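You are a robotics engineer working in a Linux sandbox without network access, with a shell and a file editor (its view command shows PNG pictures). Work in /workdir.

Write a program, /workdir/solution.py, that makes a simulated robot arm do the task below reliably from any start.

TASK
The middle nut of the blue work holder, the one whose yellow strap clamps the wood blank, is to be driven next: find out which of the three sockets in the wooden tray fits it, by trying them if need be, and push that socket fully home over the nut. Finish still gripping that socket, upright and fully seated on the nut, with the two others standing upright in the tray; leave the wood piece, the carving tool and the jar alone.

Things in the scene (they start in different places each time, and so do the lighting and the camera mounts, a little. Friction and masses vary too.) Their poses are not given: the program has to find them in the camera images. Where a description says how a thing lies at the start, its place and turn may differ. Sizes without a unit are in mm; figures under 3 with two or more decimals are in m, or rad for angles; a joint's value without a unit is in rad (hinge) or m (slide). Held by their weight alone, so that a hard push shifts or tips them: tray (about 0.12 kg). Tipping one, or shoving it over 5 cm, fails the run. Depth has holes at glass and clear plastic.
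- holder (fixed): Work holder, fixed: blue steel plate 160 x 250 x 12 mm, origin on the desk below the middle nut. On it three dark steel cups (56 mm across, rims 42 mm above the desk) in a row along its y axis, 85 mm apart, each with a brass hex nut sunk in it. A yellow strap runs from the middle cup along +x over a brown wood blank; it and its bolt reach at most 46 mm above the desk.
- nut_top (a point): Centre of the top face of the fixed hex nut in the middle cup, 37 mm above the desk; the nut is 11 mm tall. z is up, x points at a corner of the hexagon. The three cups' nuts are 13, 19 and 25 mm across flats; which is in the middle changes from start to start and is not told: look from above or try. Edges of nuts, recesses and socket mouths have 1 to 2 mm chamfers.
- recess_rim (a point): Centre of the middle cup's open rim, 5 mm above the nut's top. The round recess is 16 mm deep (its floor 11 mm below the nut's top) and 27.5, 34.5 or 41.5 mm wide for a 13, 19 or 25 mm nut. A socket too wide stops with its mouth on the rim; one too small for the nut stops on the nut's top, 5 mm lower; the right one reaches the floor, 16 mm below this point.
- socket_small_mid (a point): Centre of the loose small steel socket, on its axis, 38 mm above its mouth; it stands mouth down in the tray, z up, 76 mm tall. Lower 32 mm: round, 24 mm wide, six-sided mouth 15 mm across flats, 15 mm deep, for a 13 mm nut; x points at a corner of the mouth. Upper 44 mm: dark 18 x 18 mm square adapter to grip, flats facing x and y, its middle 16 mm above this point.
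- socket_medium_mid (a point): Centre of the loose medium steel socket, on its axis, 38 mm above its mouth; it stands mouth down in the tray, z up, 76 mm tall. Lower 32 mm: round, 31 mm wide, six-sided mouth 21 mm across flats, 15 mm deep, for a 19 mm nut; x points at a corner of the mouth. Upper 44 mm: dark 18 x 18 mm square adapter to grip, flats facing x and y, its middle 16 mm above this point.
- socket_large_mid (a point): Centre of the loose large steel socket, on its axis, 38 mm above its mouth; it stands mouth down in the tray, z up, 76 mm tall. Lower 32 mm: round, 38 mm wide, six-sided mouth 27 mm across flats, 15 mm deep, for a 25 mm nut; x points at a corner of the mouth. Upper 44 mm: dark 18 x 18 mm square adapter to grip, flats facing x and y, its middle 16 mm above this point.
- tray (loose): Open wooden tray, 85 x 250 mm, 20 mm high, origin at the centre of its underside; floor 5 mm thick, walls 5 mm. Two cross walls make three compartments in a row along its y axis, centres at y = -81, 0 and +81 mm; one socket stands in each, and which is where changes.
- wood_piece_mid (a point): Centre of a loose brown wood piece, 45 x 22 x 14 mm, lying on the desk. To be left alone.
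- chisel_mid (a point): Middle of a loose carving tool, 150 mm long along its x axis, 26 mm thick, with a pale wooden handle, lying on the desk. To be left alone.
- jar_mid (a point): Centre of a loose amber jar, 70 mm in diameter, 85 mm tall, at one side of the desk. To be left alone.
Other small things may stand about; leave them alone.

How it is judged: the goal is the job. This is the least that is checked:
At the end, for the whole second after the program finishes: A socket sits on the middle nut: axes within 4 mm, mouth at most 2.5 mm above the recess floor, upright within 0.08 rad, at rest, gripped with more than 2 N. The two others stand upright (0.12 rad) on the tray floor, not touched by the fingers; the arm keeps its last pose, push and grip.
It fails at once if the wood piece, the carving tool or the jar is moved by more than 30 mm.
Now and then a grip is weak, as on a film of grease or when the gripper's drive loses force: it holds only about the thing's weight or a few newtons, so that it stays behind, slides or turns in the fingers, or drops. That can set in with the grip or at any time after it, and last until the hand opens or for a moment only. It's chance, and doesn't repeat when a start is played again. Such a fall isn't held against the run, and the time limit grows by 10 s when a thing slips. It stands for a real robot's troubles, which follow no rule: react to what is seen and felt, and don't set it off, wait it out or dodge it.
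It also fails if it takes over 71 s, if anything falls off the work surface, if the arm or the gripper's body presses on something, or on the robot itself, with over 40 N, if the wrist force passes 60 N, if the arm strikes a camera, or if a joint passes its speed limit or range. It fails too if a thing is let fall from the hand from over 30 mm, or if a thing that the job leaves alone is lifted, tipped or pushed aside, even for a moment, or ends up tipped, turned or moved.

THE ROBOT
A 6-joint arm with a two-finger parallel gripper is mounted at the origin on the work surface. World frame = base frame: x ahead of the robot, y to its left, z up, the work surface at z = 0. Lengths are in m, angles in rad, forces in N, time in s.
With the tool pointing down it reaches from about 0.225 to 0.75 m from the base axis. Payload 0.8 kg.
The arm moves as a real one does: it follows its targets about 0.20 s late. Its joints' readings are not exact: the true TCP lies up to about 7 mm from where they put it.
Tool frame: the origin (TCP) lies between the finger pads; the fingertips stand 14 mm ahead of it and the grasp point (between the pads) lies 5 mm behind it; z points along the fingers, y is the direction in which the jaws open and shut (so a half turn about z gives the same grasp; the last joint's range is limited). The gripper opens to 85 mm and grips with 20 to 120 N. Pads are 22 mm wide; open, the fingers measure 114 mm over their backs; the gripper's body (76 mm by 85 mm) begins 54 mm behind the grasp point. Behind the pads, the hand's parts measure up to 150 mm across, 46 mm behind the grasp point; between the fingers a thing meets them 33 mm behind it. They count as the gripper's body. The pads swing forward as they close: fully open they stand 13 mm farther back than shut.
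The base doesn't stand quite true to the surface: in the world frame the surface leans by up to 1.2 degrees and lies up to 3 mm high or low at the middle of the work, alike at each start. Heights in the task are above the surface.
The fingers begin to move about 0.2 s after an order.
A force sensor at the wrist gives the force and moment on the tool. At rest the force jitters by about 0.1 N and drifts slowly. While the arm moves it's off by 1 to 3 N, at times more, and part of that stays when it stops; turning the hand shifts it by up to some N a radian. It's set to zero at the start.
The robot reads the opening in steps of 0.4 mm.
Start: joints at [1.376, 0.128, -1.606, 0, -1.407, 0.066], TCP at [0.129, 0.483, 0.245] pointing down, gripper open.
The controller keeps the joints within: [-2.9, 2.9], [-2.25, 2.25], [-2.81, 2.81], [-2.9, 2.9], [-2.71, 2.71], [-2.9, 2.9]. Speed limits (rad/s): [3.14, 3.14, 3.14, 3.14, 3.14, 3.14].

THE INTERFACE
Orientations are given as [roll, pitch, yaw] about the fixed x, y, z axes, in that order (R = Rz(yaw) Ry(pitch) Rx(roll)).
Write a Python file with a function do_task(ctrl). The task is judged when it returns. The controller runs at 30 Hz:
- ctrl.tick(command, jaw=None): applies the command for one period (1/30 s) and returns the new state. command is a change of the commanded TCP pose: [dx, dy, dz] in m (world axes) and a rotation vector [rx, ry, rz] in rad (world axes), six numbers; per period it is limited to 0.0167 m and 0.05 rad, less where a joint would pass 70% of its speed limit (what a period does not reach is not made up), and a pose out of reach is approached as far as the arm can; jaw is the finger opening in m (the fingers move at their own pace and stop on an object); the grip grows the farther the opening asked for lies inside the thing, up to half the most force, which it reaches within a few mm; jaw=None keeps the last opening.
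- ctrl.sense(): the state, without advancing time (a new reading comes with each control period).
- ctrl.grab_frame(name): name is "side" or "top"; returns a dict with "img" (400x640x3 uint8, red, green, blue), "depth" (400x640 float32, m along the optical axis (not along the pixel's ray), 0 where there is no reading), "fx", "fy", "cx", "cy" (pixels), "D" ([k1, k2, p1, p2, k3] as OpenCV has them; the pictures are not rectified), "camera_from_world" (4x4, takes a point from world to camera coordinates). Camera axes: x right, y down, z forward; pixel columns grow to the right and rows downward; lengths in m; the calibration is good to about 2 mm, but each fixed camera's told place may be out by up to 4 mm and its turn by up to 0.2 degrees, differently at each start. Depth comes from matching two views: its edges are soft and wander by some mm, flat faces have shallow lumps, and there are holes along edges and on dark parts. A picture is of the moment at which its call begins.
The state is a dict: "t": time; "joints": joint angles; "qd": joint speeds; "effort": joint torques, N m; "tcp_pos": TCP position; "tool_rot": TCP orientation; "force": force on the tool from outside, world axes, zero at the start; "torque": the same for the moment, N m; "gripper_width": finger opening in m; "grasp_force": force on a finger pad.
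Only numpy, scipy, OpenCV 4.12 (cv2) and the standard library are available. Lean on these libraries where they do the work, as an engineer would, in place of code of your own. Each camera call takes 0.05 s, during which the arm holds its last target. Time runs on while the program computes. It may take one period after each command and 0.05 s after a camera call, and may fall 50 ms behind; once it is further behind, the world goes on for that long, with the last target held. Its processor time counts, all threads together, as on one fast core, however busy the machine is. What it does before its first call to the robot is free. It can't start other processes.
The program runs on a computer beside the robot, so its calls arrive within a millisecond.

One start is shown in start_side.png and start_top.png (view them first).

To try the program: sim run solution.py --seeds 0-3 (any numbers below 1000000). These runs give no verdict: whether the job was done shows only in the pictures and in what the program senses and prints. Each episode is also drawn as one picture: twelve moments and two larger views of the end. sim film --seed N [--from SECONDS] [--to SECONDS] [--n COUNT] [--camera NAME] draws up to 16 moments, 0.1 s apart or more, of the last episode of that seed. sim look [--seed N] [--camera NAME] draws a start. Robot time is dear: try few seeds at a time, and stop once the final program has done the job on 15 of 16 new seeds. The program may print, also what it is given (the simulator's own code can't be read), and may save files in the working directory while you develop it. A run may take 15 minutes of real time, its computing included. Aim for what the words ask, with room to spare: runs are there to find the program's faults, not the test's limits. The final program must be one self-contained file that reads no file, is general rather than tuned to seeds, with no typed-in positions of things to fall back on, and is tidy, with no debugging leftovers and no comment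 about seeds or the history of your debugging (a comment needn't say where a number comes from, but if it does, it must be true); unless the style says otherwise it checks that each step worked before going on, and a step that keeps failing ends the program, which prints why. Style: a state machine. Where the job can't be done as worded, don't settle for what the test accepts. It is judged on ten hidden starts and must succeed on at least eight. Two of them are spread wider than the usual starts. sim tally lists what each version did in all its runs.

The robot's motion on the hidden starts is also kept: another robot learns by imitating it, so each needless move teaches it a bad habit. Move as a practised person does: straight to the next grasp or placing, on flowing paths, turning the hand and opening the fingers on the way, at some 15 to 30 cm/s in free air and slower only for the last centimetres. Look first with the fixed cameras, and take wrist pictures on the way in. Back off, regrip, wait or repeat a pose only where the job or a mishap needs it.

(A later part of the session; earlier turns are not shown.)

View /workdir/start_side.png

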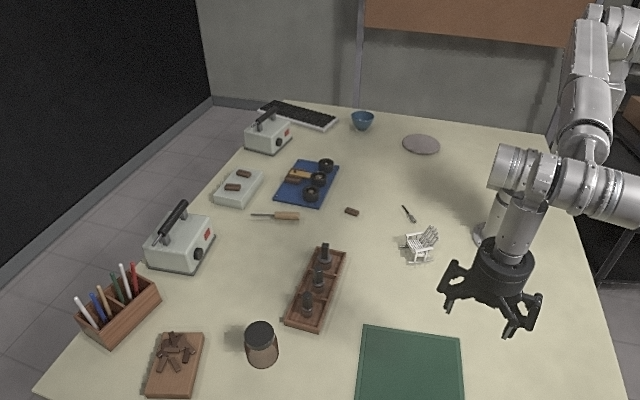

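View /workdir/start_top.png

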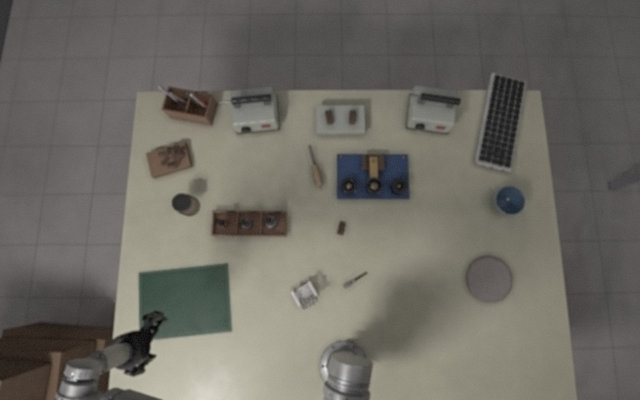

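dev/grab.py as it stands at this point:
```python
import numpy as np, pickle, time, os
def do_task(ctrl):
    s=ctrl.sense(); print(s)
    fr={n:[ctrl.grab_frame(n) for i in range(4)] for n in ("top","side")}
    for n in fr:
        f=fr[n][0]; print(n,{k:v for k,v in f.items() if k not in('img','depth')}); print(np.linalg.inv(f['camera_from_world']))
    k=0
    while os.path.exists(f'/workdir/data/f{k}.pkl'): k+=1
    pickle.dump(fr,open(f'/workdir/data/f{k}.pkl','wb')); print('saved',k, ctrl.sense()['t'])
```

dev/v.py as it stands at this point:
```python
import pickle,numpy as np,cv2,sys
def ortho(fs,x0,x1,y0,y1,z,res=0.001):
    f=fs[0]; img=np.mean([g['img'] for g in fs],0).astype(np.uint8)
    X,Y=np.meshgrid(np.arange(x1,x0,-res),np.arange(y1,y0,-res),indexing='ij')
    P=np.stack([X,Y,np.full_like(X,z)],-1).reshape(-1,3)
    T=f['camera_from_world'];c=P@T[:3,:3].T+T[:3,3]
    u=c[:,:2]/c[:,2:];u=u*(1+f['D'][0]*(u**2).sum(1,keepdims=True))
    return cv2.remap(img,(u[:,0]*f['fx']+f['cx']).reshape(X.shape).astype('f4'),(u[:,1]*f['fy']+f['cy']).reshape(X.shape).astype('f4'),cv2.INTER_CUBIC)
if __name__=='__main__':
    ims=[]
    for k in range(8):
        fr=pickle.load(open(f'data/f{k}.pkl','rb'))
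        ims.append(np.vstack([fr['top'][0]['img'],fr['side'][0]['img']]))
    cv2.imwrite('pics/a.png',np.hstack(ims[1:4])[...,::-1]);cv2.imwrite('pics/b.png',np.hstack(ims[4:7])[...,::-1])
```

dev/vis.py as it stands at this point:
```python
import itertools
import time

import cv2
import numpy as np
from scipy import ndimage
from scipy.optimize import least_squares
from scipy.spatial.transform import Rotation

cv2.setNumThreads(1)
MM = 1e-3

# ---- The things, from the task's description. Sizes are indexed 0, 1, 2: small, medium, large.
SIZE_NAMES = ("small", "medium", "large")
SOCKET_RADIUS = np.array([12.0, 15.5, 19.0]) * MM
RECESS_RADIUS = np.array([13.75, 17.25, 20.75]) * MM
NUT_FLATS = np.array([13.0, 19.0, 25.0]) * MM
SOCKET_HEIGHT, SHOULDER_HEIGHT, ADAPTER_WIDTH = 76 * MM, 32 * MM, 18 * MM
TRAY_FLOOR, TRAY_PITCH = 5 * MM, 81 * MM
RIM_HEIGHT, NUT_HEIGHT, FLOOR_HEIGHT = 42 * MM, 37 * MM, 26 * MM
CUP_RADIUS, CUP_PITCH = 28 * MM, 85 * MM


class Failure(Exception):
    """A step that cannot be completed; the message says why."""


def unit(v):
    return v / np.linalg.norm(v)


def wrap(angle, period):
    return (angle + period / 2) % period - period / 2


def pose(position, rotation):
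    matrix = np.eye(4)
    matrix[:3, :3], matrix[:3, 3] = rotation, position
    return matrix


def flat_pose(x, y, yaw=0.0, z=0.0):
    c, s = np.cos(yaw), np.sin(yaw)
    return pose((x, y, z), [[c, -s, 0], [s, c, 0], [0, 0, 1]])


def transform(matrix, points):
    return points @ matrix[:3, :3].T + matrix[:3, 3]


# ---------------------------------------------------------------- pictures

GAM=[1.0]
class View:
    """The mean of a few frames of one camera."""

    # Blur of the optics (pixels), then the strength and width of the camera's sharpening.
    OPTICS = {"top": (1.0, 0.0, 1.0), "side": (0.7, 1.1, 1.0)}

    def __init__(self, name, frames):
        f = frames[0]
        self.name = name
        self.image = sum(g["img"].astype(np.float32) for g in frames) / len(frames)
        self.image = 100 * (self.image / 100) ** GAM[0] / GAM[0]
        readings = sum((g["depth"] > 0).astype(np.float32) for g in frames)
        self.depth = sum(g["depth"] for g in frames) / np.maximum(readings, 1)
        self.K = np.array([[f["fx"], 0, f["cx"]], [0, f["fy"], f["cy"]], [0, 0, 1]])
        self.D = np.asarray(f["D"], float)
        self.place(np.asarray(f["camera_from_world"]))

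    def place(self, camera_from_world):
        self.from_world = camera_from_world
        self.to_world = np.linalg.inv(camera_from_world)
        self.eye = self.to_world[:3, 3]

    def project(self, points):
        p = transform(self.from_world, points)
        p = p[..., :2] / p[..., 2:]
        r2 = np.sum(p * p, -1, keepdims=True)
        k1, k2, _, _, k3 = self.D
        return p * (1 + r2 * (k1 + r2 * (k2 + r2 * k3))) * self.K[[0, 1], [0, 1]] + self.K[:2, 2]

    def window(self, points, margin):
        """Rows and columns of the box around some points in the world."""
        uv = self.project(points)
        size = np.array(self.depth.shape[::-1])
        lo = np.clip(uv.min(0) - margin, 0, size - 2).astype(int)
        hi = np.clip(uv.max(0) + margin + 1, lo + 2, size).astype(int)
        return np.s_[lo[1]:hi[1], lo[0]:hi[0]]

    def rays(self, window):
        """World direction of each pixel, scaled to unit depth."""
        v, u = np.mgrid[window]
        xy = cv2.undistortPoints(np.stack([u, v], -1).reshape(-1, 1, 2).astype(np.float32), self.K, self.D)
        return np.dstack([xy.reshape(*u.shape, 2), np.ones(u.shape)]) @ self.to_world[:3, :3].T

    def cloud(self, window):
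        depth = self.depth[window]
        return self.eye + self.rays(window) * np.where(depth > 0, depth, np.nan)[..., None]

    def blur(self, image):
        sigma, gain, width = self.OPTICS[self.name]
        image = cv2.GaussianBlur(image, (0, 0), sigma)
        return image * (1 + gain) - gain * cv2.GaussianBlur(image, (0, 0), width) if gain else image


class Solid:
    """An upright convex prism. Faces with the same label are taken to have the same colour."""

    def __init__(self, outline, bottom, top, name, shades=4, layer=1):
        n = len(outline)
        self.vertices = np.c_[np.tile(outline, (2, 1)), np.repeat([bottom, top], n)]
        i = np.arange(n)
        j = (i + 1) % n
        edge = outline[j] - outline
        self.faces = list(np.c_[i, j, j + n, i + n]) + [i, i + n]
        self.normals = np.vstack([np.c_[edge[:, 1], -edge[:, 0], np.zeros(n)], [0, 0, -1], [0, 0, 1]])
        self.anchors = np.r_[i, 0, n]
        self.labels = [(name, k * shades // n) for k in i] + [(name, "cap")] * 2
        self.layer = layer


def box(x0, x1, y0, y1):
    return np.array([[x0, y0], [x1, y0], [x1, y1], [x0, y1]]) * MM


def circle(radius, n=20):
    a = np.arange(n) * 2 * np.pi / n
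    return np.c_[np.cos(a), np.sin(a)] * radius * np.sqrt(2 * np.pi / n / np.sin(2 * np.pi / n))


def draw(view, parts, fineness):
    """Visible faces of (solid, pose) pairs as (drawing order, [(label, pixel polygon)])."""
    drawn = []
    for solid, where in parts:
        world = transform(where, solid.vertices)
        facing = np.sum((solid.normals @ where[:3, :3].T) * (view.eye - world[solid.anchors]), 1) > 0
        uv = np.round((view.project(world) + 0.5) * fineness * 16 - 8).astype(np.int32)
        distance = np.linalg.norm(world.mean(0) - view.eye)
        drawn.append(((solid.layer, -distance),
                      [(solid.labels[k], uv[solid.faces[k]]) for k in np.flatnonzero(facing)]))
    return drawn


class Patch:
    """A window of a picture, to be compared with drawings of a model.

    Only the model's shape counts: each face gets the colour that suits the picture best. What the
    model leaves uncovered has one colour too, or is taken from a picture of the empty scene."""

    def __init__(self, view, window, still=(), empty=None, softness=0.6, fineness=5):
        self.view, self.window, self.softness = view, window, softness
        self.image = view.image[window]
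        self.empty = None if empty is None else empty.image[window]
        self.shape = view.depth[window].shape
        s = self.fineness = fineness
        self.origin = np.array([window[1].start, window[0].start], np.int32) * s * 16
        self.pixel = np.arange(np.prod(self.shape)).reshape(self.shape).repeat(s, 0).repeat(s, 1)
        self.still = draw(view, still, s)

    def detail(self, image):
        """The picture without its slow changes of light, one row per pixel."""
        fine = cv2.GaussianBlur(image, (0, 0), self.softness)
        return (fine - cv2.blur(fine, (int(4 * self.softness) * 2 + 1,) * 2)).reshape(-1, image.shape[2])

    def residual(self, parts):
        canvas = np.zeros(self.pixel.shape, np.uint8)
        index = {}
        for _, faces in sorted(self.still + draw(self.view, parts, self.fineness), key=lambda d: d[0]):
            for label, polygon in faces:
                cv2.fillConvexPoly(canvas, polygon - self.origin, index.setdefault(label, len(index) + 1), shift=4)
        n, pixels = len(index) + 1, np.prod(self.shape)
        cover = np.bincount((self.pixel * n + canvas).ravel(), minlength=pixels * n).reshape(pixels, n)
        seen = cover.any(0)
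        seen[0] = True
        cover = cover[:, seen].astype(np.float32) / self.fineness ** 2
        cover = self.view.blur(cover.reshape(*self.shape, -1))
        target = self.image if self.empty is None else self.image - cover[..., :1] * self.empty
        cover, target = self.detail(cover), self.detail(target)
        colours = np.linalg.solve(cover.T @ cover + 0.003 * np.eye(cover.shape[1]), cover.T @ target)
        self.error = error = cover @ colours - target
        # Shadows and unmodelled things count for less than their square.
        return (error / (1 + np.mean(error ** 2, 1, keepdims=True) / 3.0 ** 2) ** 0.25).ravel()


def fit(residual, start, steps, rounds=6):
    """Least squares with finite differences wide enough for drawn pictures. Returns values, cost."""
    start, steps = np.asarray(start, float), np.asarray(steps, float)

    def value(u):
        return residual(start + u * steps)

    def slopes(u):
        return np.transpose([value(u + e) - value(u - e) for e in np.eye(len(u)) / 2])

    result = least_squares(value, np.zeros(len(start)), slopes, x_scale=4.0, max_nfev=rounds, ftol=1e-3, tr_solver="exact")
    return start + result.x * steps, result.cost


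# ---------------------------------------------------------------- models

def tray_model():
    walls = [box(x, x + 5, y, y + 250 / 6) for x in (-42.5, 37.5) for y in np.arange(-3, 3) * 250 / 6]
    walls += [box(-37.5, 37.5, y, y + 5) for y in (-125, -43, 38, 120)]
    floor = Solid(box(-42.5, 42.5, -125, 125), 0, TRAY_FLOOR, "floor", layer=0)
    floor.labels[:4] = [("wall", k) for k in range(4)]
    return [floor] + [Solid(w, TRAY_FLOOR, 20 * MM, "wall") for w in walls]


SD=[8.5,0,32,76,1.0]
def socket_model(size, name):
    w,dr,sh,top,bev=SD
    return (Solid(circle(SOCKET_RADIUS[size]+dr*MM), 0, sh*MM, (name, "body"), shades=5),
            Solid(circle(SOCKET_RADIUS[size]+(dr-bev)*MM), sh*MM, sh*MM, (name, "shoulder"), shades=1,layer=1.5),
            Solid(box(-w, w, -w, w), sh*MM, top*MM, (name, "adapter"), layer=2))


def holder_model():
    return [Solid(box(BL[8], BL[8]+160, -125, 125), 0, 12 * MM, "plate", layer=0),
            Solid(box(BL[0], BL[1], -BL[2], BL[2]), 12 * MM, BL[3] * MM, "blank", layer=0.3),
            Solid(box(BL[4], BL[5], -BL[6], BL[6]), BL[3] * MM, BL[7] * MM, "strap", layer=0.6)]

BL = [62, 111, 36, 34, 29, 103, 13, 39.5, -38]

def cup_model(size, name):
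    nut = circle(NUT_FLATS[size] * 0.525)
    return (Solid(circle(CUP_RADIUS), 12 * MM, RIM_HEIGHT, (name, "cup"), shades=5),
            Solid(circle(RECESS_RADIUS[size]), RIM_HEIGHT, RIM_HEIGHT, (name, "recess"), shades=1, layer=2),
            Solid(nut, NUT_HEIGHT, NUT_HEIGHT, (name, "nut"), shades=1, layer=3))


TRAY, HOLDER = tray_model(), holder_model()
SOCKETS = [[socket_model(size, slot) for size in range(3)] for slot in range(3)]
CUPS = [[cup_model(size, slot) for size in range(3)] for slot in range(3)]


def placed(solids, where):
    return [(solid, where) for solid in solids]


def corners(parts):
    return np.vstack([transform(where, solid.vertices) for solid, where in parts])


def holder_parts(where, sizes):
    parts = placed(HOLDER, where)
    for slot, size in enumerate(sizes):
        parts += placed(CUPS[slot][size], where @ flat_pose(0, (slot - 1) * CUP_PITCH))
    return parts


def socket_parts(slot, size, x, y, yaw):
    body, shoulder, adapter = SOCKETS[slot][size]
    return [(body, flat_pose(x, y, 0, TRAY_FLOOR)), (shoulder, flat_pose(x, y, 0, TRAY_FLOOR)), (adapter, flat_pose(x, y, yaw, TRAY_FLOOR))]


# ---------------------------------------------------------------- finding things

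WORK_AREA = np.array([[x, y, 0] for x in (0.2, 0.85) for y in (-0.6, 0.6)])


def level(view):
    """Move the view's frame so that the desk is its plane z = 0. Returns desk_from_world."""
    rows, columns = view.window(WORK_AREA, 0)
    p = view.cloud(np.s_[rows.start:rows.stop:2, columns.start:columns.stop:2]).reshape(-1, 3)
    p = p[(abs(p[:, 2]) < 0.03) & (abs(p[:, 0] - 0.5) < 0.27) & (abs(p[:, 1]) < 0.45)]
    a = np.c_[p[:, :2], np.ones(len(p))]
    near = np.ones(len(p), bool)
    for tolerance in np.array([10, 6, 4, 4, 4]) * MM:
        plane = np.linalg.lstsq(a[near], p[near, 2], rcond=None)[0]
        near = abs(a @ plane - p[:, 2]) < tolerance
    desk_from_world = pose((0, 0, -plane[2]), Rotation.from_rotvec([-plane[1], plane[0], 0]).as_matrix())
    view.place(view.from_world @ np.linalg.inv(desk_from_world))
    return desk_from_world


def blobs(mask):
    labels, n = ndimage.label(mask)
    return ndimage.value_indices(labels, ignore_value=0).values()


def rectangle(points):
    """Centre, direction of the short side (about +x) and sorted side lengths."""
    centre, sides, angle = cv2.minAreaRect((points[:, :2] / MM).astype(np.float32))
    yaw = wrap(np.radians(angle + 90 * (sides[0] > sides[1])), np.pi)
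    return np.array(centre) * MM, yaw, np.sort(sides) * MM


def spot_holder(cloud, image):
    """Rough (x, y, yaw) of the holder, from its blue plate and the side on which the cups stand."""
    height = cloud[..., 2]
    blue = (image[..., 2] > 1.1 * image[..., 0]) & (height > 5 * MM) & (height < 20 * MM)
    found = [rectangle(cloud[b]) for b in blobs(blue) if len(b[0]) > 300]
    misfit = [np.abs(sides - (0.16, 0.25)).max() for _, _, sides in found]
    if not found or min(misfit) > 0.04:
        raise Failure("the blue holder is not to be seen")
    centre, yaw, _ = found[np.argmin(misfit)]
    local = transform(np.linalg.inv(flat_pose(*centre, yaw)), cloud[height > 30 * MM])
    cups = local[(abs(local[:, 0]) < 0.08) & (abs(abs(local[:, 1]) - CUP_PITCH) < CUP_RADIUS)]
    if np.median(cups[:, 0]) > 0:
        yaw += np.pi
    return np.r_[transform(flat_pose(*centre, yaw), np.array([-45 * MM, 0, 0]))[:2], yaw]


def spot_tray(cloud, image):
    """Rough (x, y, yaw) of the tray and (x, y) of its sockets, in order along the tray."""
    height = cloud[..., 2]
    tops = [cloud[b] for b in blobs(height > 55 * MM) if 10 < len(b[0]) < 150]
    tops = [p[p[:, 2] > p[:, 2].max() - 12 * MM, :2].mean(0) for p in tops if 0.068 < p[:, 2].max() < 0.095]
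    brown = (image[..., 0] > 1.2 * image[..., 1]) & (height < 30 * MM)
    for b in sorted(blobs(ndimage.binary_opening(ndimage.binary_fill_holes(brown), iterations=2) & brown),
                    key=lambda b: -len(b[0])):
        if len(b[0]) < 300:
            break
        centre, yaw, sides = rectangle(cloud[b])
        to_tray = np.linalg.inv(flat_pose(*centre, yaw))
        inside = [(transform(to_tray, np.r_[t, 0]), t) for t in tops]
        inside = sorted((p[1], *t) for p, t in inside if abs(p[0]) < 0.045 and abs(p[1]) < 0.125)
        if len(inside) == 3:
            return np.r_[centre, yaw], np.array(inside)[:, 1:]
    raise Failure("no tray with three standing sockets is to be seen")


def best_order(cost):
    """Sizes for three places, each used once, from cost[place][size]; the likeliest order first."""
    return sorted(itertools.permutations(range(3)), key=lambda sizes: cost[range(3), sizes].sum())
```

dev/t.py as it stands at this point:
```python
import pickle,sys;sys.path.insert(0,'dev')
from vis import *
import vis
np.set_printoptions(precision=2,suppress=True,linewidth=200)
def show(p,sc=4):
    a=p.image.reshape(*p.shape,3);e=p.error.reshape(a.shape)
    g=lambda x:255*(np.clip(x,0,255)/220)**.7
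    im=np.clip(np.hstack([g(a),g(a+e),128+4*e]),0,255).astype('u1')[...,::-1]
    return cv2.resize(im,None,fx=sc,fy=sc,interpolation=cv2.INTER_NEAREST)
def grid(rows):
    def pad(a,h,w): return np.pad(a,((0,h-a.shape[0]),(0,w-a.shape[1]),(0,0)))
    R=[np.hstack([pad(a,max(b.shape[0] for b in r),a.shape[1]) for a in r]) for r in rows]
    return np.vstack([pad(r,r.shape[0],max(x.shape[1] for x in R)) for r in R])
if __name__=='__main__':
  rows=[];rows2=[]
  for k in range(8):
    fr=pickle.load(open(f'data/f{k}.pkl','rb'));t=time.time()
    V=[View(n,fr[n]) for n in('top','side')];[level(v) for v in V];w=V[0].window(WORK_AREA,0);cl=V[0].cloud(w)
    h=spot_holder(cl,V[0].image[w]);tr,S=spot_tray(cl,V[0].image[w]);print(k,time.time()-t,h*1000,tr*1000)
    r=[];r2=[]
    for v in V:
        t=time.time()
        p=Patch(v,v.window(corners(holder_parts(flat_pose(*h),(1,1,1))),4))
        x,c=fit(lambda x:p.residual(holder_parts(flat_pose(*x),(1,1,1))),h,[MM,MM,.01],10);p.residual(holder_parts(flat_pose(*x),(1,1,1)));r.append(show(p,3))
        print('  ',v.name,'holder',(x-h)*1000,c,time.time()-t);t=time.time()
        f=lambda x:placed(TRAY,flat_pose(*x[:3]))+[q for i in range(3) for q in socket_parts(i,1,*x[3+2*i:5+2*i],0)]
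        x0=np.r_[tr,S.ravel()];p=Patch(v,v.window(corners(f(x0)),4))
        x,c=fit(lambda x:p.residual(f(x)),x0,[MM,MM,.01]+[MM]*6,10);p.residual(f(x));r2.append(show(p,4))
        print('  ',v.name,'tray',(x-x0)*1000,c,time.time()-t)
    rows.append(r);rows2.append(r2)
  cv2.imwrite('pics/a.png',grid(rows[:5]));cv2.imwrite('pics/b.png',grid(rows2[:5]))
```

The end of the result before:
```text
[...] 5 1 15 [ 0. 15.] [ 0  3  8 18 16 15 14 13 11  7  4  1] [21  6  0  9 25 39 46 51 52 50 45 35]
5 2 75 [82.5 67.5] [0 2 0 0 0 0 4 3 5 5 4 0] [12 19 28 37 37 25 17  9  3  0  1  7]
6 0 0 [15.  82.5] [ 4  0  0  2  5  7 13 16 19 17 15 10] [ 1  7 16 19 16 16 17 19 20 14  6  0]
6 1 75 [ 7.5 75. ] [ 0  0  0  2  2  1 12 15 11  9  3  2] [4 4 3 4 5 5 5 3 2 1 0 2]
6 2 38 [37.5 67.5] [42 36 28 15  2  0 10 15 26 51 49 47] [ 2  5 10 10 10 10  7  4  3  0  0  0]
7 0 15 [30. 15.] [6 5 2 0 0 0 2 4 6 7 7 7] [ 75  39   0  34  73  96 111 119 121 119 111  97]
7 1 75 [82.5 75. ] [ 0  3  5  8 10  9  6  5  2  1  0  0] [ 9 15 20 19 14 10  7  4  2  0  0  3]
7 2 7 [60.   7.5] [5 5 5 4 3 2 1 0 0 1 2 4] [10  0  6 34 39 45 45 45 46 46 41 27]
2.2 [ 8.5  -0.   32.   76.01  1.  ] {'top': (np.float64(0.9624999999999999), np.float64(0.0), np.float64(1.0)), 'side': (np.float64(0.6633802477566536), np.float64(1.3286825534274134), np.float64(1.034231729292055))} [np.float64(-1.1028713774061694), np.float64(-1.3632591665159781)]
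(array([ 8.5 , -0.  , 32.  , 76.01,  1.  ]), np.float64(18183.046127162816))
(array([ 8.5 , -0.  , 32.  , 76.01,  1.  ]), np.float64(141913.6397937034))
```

```bash
cd /workdir; export OPENBLAS_NUM_THREADS=1; cat > dev/grab.py <<'E'
import numpy as np, pickle
def do_task(ctrl):
    fr={n:[ctrl.grab_frame(n) for i in range(4)] for n in ("top","side")}
    k='%05d'%(abs(fr['top'][0]['camera_from_world'][0,3])*1e7%1e5)
    pickle.dump(fr,open(f'/workdir/data/g{k}.pkl','wb')); print('saved',k)
E
sim run dev/grab.py --seeds 8-23 | grep -E "seed|saved" | paste - - > /tmp/map; python3 - <<'E'
import re,os
for l in open('/tmp/map'):
    m=re.search(r'seed (\d+):.*saved (\d+)',l)
    if m: os.rename(f'/workdir/data/g{m[2]}.pkl',f'/workdir/data/f{m[1]}.pkl')
E
cat > dev/s3.py <<'E'
import pickle,sys;sys.path.insert(0,'dev')
from vis import *
from t import grid
rows=[]
for k in range(24):
    fr=pickle.load(open(f'data/f{k}.pkl','rb'))
    V=[View(n,fr[n]) for n in('top','side')];[level(v) for v in V];w=V[0].window(WORK_AREA,0);cl=V[0].cloud(w)
    h=spot_holder(cl,V[0].image[w]);tr,S=spot_tray(cl,V[0].image[w])
    vol=[]
    px=np.linalg.norm(cl-V[0].eye,axis=2)
    for s in S:
        d=np.linalg.norm(cl[...,:2]-s,axis=2);vol.append((np.sum((d<.03)&(cl[...,2]>.022)&(cl[...,2]<.05)),np.sum((d<.03)&(cl[...,2]>.025))))
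    loc=transform(np.linalg.inv(flat_pose(*tr)),np.c_[S,np.zeros(3)])[:,:2]-[[0,-.081],[0,0],[0,.081]]
    print(k,h.round(2),tr.round(2),np.array(vol).T.tolist(),(loc*1000).round().ravel())
    ww=V[0].window(corners(placed(TRAY,flat_pose(*tr))),6);im=V[0].image[ww];im=np.clip(im/np.median(im)*130,0,255).astype('u1')
    im=cv2.resize(im[:,::-1,::-1],None,fx=5,fy=5,interpolation=cv2.INTER_CUBIC);cv2.putText(im,str(k),(5,20),0,.7,(0,0,255),2);rows.append(im)
cv2.imwrite('pics/a.png',grid([rows[i:i+4] for i in range(0,24,4)]))
import cProfile
p=Patch(V[1],V[1].window(corners(placed(TRAY,flat_pose(*tr))),5),[q for i in range(3) for q in socket_parts(i,1,*S[i],0)])
cProfile.run('for i in range(100): p.residual(placed(TRAY,flat_pose(*tr)))',sort='tottime')
E
python3 dev/s3.py | head -45
```

View /workdir/pics/a.png

```text
0 [ 0.48  0.23 -0.29] [ 0.6  -0.18  0.14] [[46, 90, 48], [87, 129, 77]] [ 2. -2.  8.  6. -4. -5.]
1 [ 0.53  0.34 -0.26] [ 0.62 -0.29 -0.19] [[48, 42, 74], [83, 71, 114]] [-2.  3. -6.  8.  4. -2.]
2 [ 0.55 -0.17  0.05] [ 0.52  0.14 -0.2 ] [[42, 31, 70], [75, 53, 106]] [-2. -8. -2.  1. -4. -4.]
3 [ 0.48  0.14 -0.25] [ 0.66 -0.19 -0.26] [[76, 46, 43], [113, 77, 80]] [ 7. 10. -2.  7.  5.  3.]
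4 [ 0.55 -0.15  0.26] [ 0.47  0.13 -0.05] [[32, 71, 50], [60, 105, 88]] [-4. -5.  1. -4.  1.  4.]
5 [ 0.52 -0.19 -0.14] [ 0.57  0.18 -0.28] [[36, 53, 85], [63, 87, 118]] [ 2. -6. -5. -9. -0.  2.]
6 [ 0.47  0.21 -0.07] [ 0.52 -0.11 -0.13] [[77, 45, 44], [116, 87, 72]] [  2. -28.   2. -21.  -9. -20.]
7 [ 0.53 -0.17 -0.16] [0.49 0.16 0.19] [[30, 76, 52], [52, 108, 88]] [-0. -6. -2.  7. -1. -8.]
8 [0.42 0.19 0.18] [ 0.47 -0.21 -0.08] [[80, 41, 49], [129, 72, 91]] [-0. -1. -3. -1. -6. -1.]
9 [ 0.43 -0.28  0.17] [0.5  0.27 0.24] [[37, 51, 89], [66, 81, 124]] [-3. -1.  2.  1. -2. -2.]
10 [ 0.51  0.3  -0.21] [ 0.62 -0.17  0.2 ] [[57, 73, 33], [84, 112, 68]] [-7.  0. -5.  4. -2.  1.]
11 [ 0.56  0.22 -0.27] [ 0.51 -0.25 -0.21] [[68, 35, 69], [101, 70, 104]] [ 2. -2. -9.  8. -1.  1.]
12 [ 0.55 -0.21 -0.19] [ 0.6   0.25 -0.24] [[56, 72, 36], [84, 97, 71]] [ 3. -5. -1. -2. -6. -2.]
13 [ 0.47 -0.32 -0.14] [ 0.6   0.17 -0.31] [[49, 38, 82], [82, 67, 131]] [ -7.  -2. -13.  -8.  -1.   5.]
14 [ 0.5  -0.23  0.22] [0.62 0.15 0.12] [[30, 68, 48], [59, 110, 78]] [-9. -9. -7.  4. -1. -2.]
Traceback (most recent call last):
  File "/workdir/dev/s3.py", line 8, in <module>
    h=spot_holder(cl,V[0].image[w]);tr,S=spot_tray(cl,V[0].image[w])
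                                         ~~~~~~~~~^^^^^^^^^^^^^^^^^^
  File "/workdir/dev/vis.py", line 321, in spot_tray
    raise Failure("no tray with three standing sockets is to be seen")
vis.Failure: no tray with three standing sockets is to be seen
```

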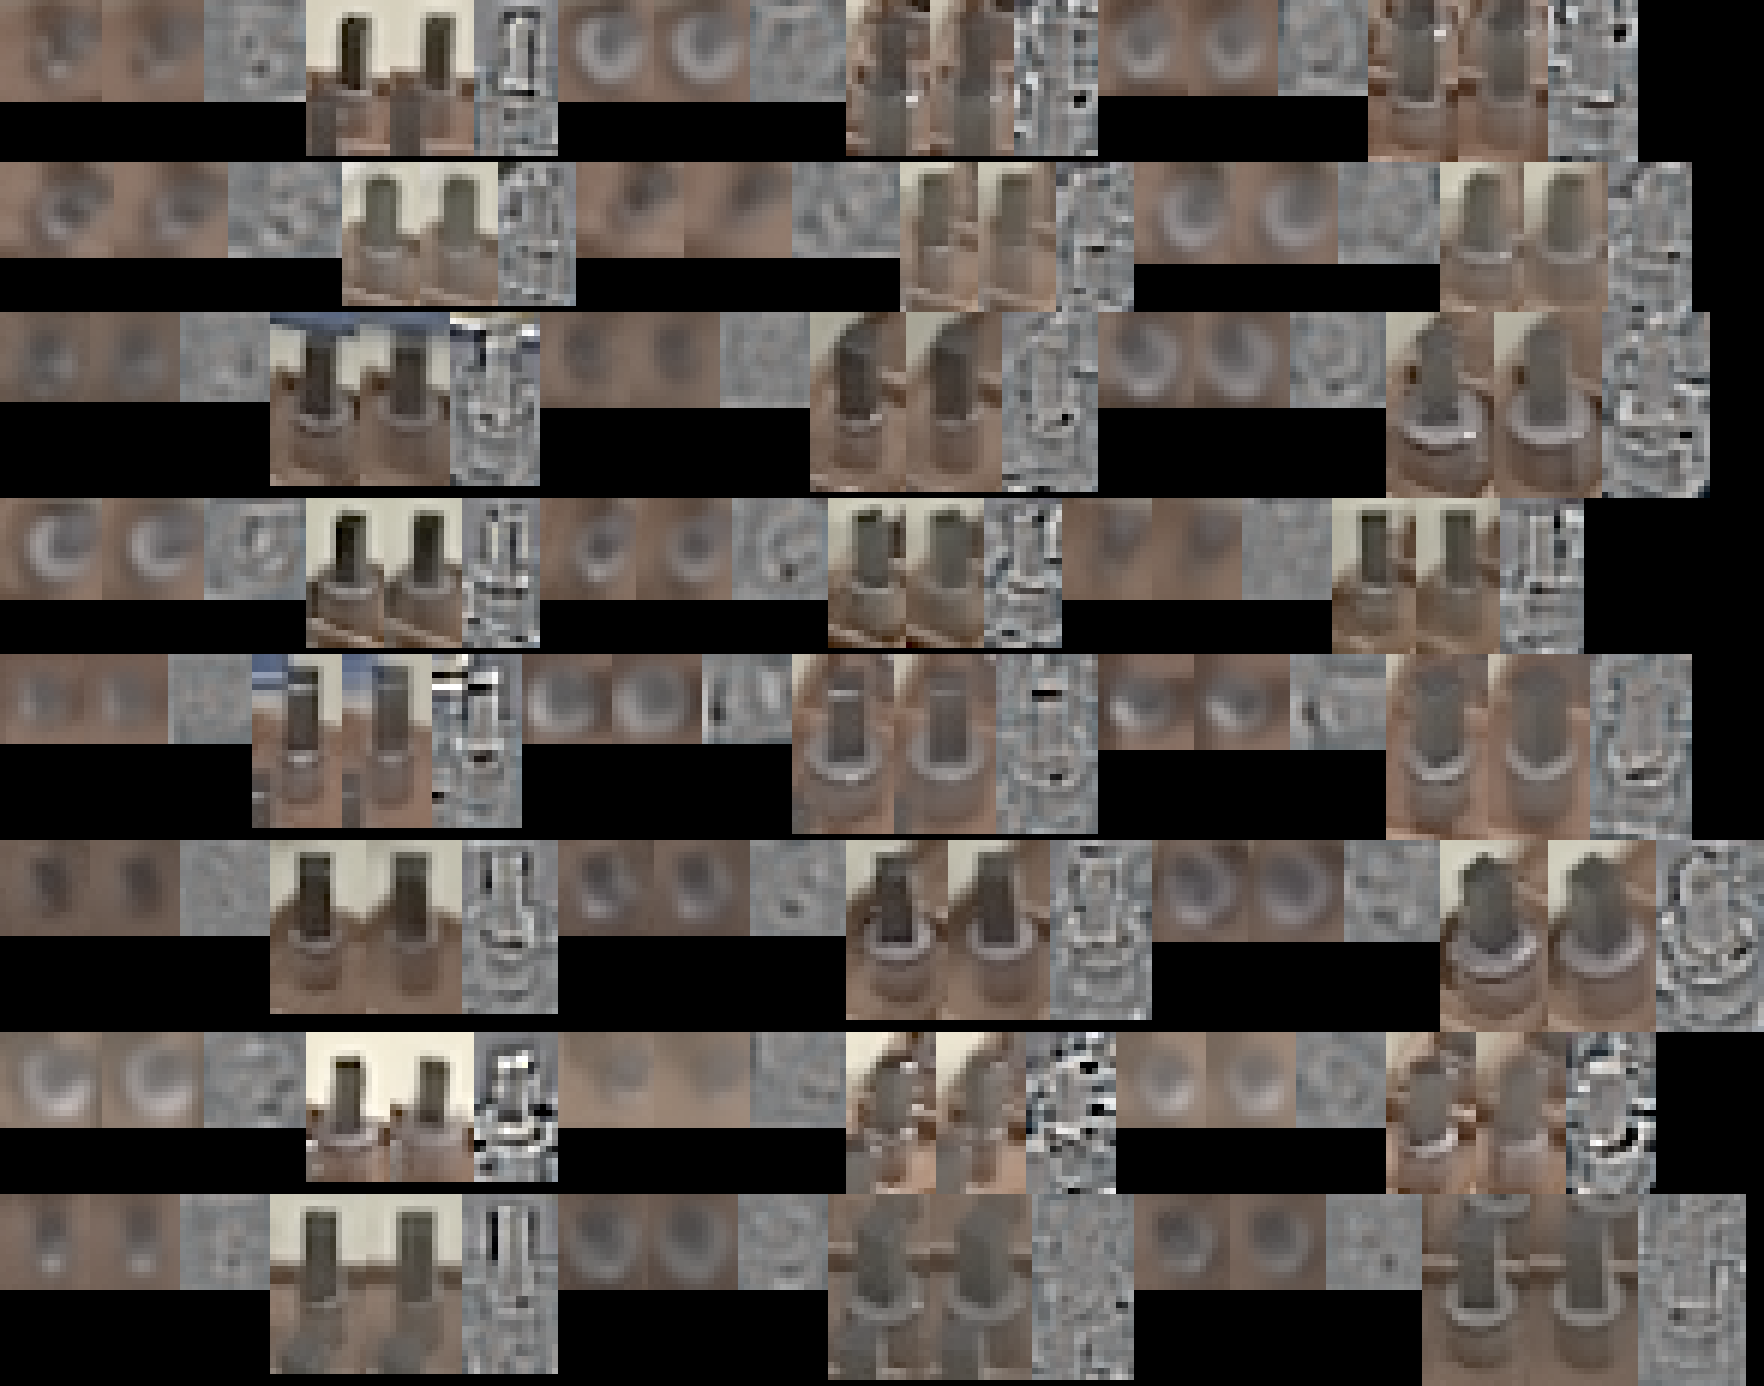

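```bash
cd /workdir; export OPENBLAS_NUM_THREADS=1; python3 - <<'E'
s=open('dev/vis.py').read()
a=s.index("def spot_tray");b=s.index("def best_order")
s=s[:a]+'''def spot_posts(cloud):
    """(x, y) of every slim thing that is as tall as a standing socket."""
    posts = []
    for b in blobs(cloud[..., 2] > 55 * MM):
        p = cloud[b]
        top = p[:, 2].max()
        if 10 < len(p) < 150 and 0.066 < top < 0.095:
            posts.append(p[p[:, 2] > top - 12 * MM, :2].mean(0))
    return posts


def spot_tray(cloud):
    """Rough (x, y, yaw) of the tray and (x, y) of its three sockets, in order along the tray."""
    def misfit(row):
        return np.linalg.norm(row[0] + row[2] - 2 * row[1]) / 2 + abs(np.linalg.norm(row[2] - row[0]) - 2 * TRAY_PITCH)

    rows = [np.array(row) for row in itertools.permutations(spot_posts(cloud), 3) if row[0][1] < row[2][1]]
    if not rows or min(map(misfit, rows)) > 0.07:
        raise Failure("no row of three standing sockets is to be seen")
    row = min(rows, key=misfit)
    dx, dy = row[2] - row[0]
    start = np.r_[row.mean(0), np.arctan2(-dx, dy)]
    p = cloud[(cloud[..., 2] > 9 * MM) & (cloud[..., 2] < 22 * MM)]
    local = transform(np.linalg.inv(flat_pose(*start)), p)
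    p = p[(abs(local[:, 0]) < 0.07) & (abs(local[:, 1]) < 0.15)]
    p = p[np.linalg.norm(p[:, None, :2] - row, axis=2).min(1) > 26 * MM]

    def off_walls(x):
        u, v, _ = abs(transform(np.linalg.inv(flat_pose(*x)), p)).T
        return np.min([abs(u - 0.04), abs(v - 0.0405), abs(v - 0.1225)], 0)

    return least_squares(off_walls, start, loss="cauchy", f_scale=4 * MM, x_scale=[MM, MM, 0.01], max_nfev=15).x, row


'''+s[b:]
s=s.replace("        self.image = 100 * (self.image / 100) ** GAM[0] / GAM[0]\n","        self.image = (100 * (self.image / 100) ** GAM[0] / GAM[0]) @ MIX\n").replace("GAM=[1.0]","GAM=[1.5]\nMIX=np.array([[.3,.59,.11],[1,-.8,-.2],[-.15,-.35,.5]],'f4').T.copy()")
s=s.replace("        self.name = name\n","        self.name = name\n        self.rgb = f['img']\n")
s=s.replace("SD=[8.5,0,32,76,1.0]","SD=[8.3,-.4,32,76,.4]").replace('"top": (1.0, 0.0, 1.0), "side": (0.7, 1.1, 1.0)','"top": (0.95, 0.0, 1.0), "side": (0.7, 2.0, 0.8)')
s=s.replace("        colours = np.linalg.solve(cover.T @ cover + 0.003 * np.eye(cover.shape[1]), cover.T @ target)",
"""        owner = np.array([0] + [hash(name) for name, _ in index])[seen]
        kin = owner[:, None] == owner
        prior = TIE[0] * (np.eye(len(kin)) - kin / kin.sum(1)) + 0.003 * np.eye(len(kin))
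        colours = np.linalg.solve(cover.T @ cover + prior, cover.T @ target).astype(np.float32)""").replace("class Patch:","TIE=[0.1]\nclass Patch:")
s=s.replace("def spot_holder(cloud, image):","def spot_holder(cloud, image):").replace("(image[..., 2] > 1.1 * image[..., 0])","(image[..., 2] > 1.1 * image[..., 0])")
s=s.replace("self.image = view.image[window]","self.image = view.image[window]")
open('dev/vis.py','w').write(s)
s=open('dev/t.py').read()
s=s.replace("    g=lambda x:255*(np.clip(x,0,255)/220)**.7","    Mi=np.linalg.inv(vis.MIX);a=a@Mi;e=e@Mi;g=lambda x:255*(np.clip(x,0,255)/160)**.5")
open('dev/t.py','w').write(s)
E
cat > dev/s4.py <<'E'
import pickle,sys;sys.path.insert(0,'dev')
from vis import *
import vis
from t import show,grid
from multiprocessing import Pool
def run(k):
    fr=pickle.load(open(f'data/f{k}.pkl','rb'));t=time.time()
    V=[View(n,fr[n]) for n in('top','side')];[level(v) for v in V];w=V[0].window(WORK_AREA,0);cl=V[0].cloud(w)
    spot_holder(cl,V[0].rgb[w]);tr,S=spot_tray(cl);T=[]
    cnt=np.array([np.sum((np.linalg.norm(cl[...,:2]-s,axis=2)<.03)&(cl[...,2]>.022)) for s in S])
    socks=lambda S,sz,Y,skip=None:[q for i in range(3) if i!=skip for q in socket_parts(i,sz[i],*S[i],Y[i])]
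    sz=np.argsort(np.argsort(cnt));Y=[0.5]*3;x=tr;sz0=sz
    for v in V:
        p=Patch(v,v.window(corners(placed(TRAY,flat_pose(*tr))),5),softness=1.5,fineness=3)
        f=lambda x:p.residual(placed(TRAY,flat_pose(*x))+socks(S+(x-T[0])[:2] if T else S,sz,Y))
        x,c=fit(f,x,[3*MM,3*MM,.03],4);p.softness=.7;x,c=fit(f,x,[2*MM,2*MM,.02],3);T.append(x)
    sh=[np.zeros(2),(T[1]-T[0])[:2]]
    def patches(i,soft,m=2): return [Patch(v,v.window(corners(socket_parts(i,2,*(S[i]+d),0)),m),placed(TRAY,flat_pose(*x))+socks(S+d,sz,Y,i),softness=soft,fineness=8) for v,x,d in zip(V,T,sh)]
    cost=np.zeros((2,3,3))
    for i in range(3):
        P=patches(i,1.,3);S[i],c=fit(lambda x:np.concatenate([p.residual(socket_parts(i,sz[i],*(x+d),.5)) for p,d in zip(P,sh)]),S[i],[2*MM]*2,4)
    for i in range(3):
        P=patches(i,.6)
        for z in range(3):
          for j in(0,1): cost[j,i,z]=min(fit(lambda x:P[j].residual(socket_parts(i,z,*x,a)),S[i]+sh[j],[1.5*MM]*2,3)[1] for a in(.25,1.0))
    L=np.log(cost);out=f'{k} {(T[0]-tr)*1000} {(T[1]-T[0])*1000} {cnt} {sz0}'
    for l in(L[0],L[1],L.sum(0)):
        o=best_order(l);out+=f'  {o[0]} {l[range(3),o[1]].sum()-l[range(3),o[0]].sum():.2f}'
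    ww=V[0].window(corners(placed(TRAY,flat_pose(*tr))),6);im=V[0].rgb[ww];im=np.clip(im/np.median(im)*130,0,255).astype('u1')
    im=cv2.resize(im[:,::-1,::-1],None,fx=5,fy=5,interpolation=cv2.INTER_CUBIC);cv2.putText(im,str(k),(5,20),0,.7,(0,0,255),2)
    return out,im
R=Pool(4).map(run,range(24))
for o,_ in R: print(o)
cv2.imwrite('pics/a.png',grid([[r[1] for r in R[i:i+4]] for i in range(0,24,4)]))
E
python3 dev/s4.py
```

View /workdir/pics/a.png

```text
multiprocessing.pool.RemoteTraceback: 
"""
Traceback (most recent call last):
  File "/workdir/dev/s4.py", line 9, in run
    spot_holder(cl,V[0].rgb[w]);tr,S=spot_tray(cl);T=[]
    ~~~~~~~~~~~^^^^^^^^^^^^^^^^
  File "/workdir/dev/vis.py", line 302, in spot_holder
    raise Failure("the blue holder is not to be seen")
vis.Failure: the blue holder is not to be seen
"""

The above exception was the direct cause of the following exception:

Traceback (most recent call last):
  File "/workdir/dev/s4.py", line 32, in <module>
    R=Pool(4).map(run,range(24))
vis.Failure: the blue holder is not to be seen
```

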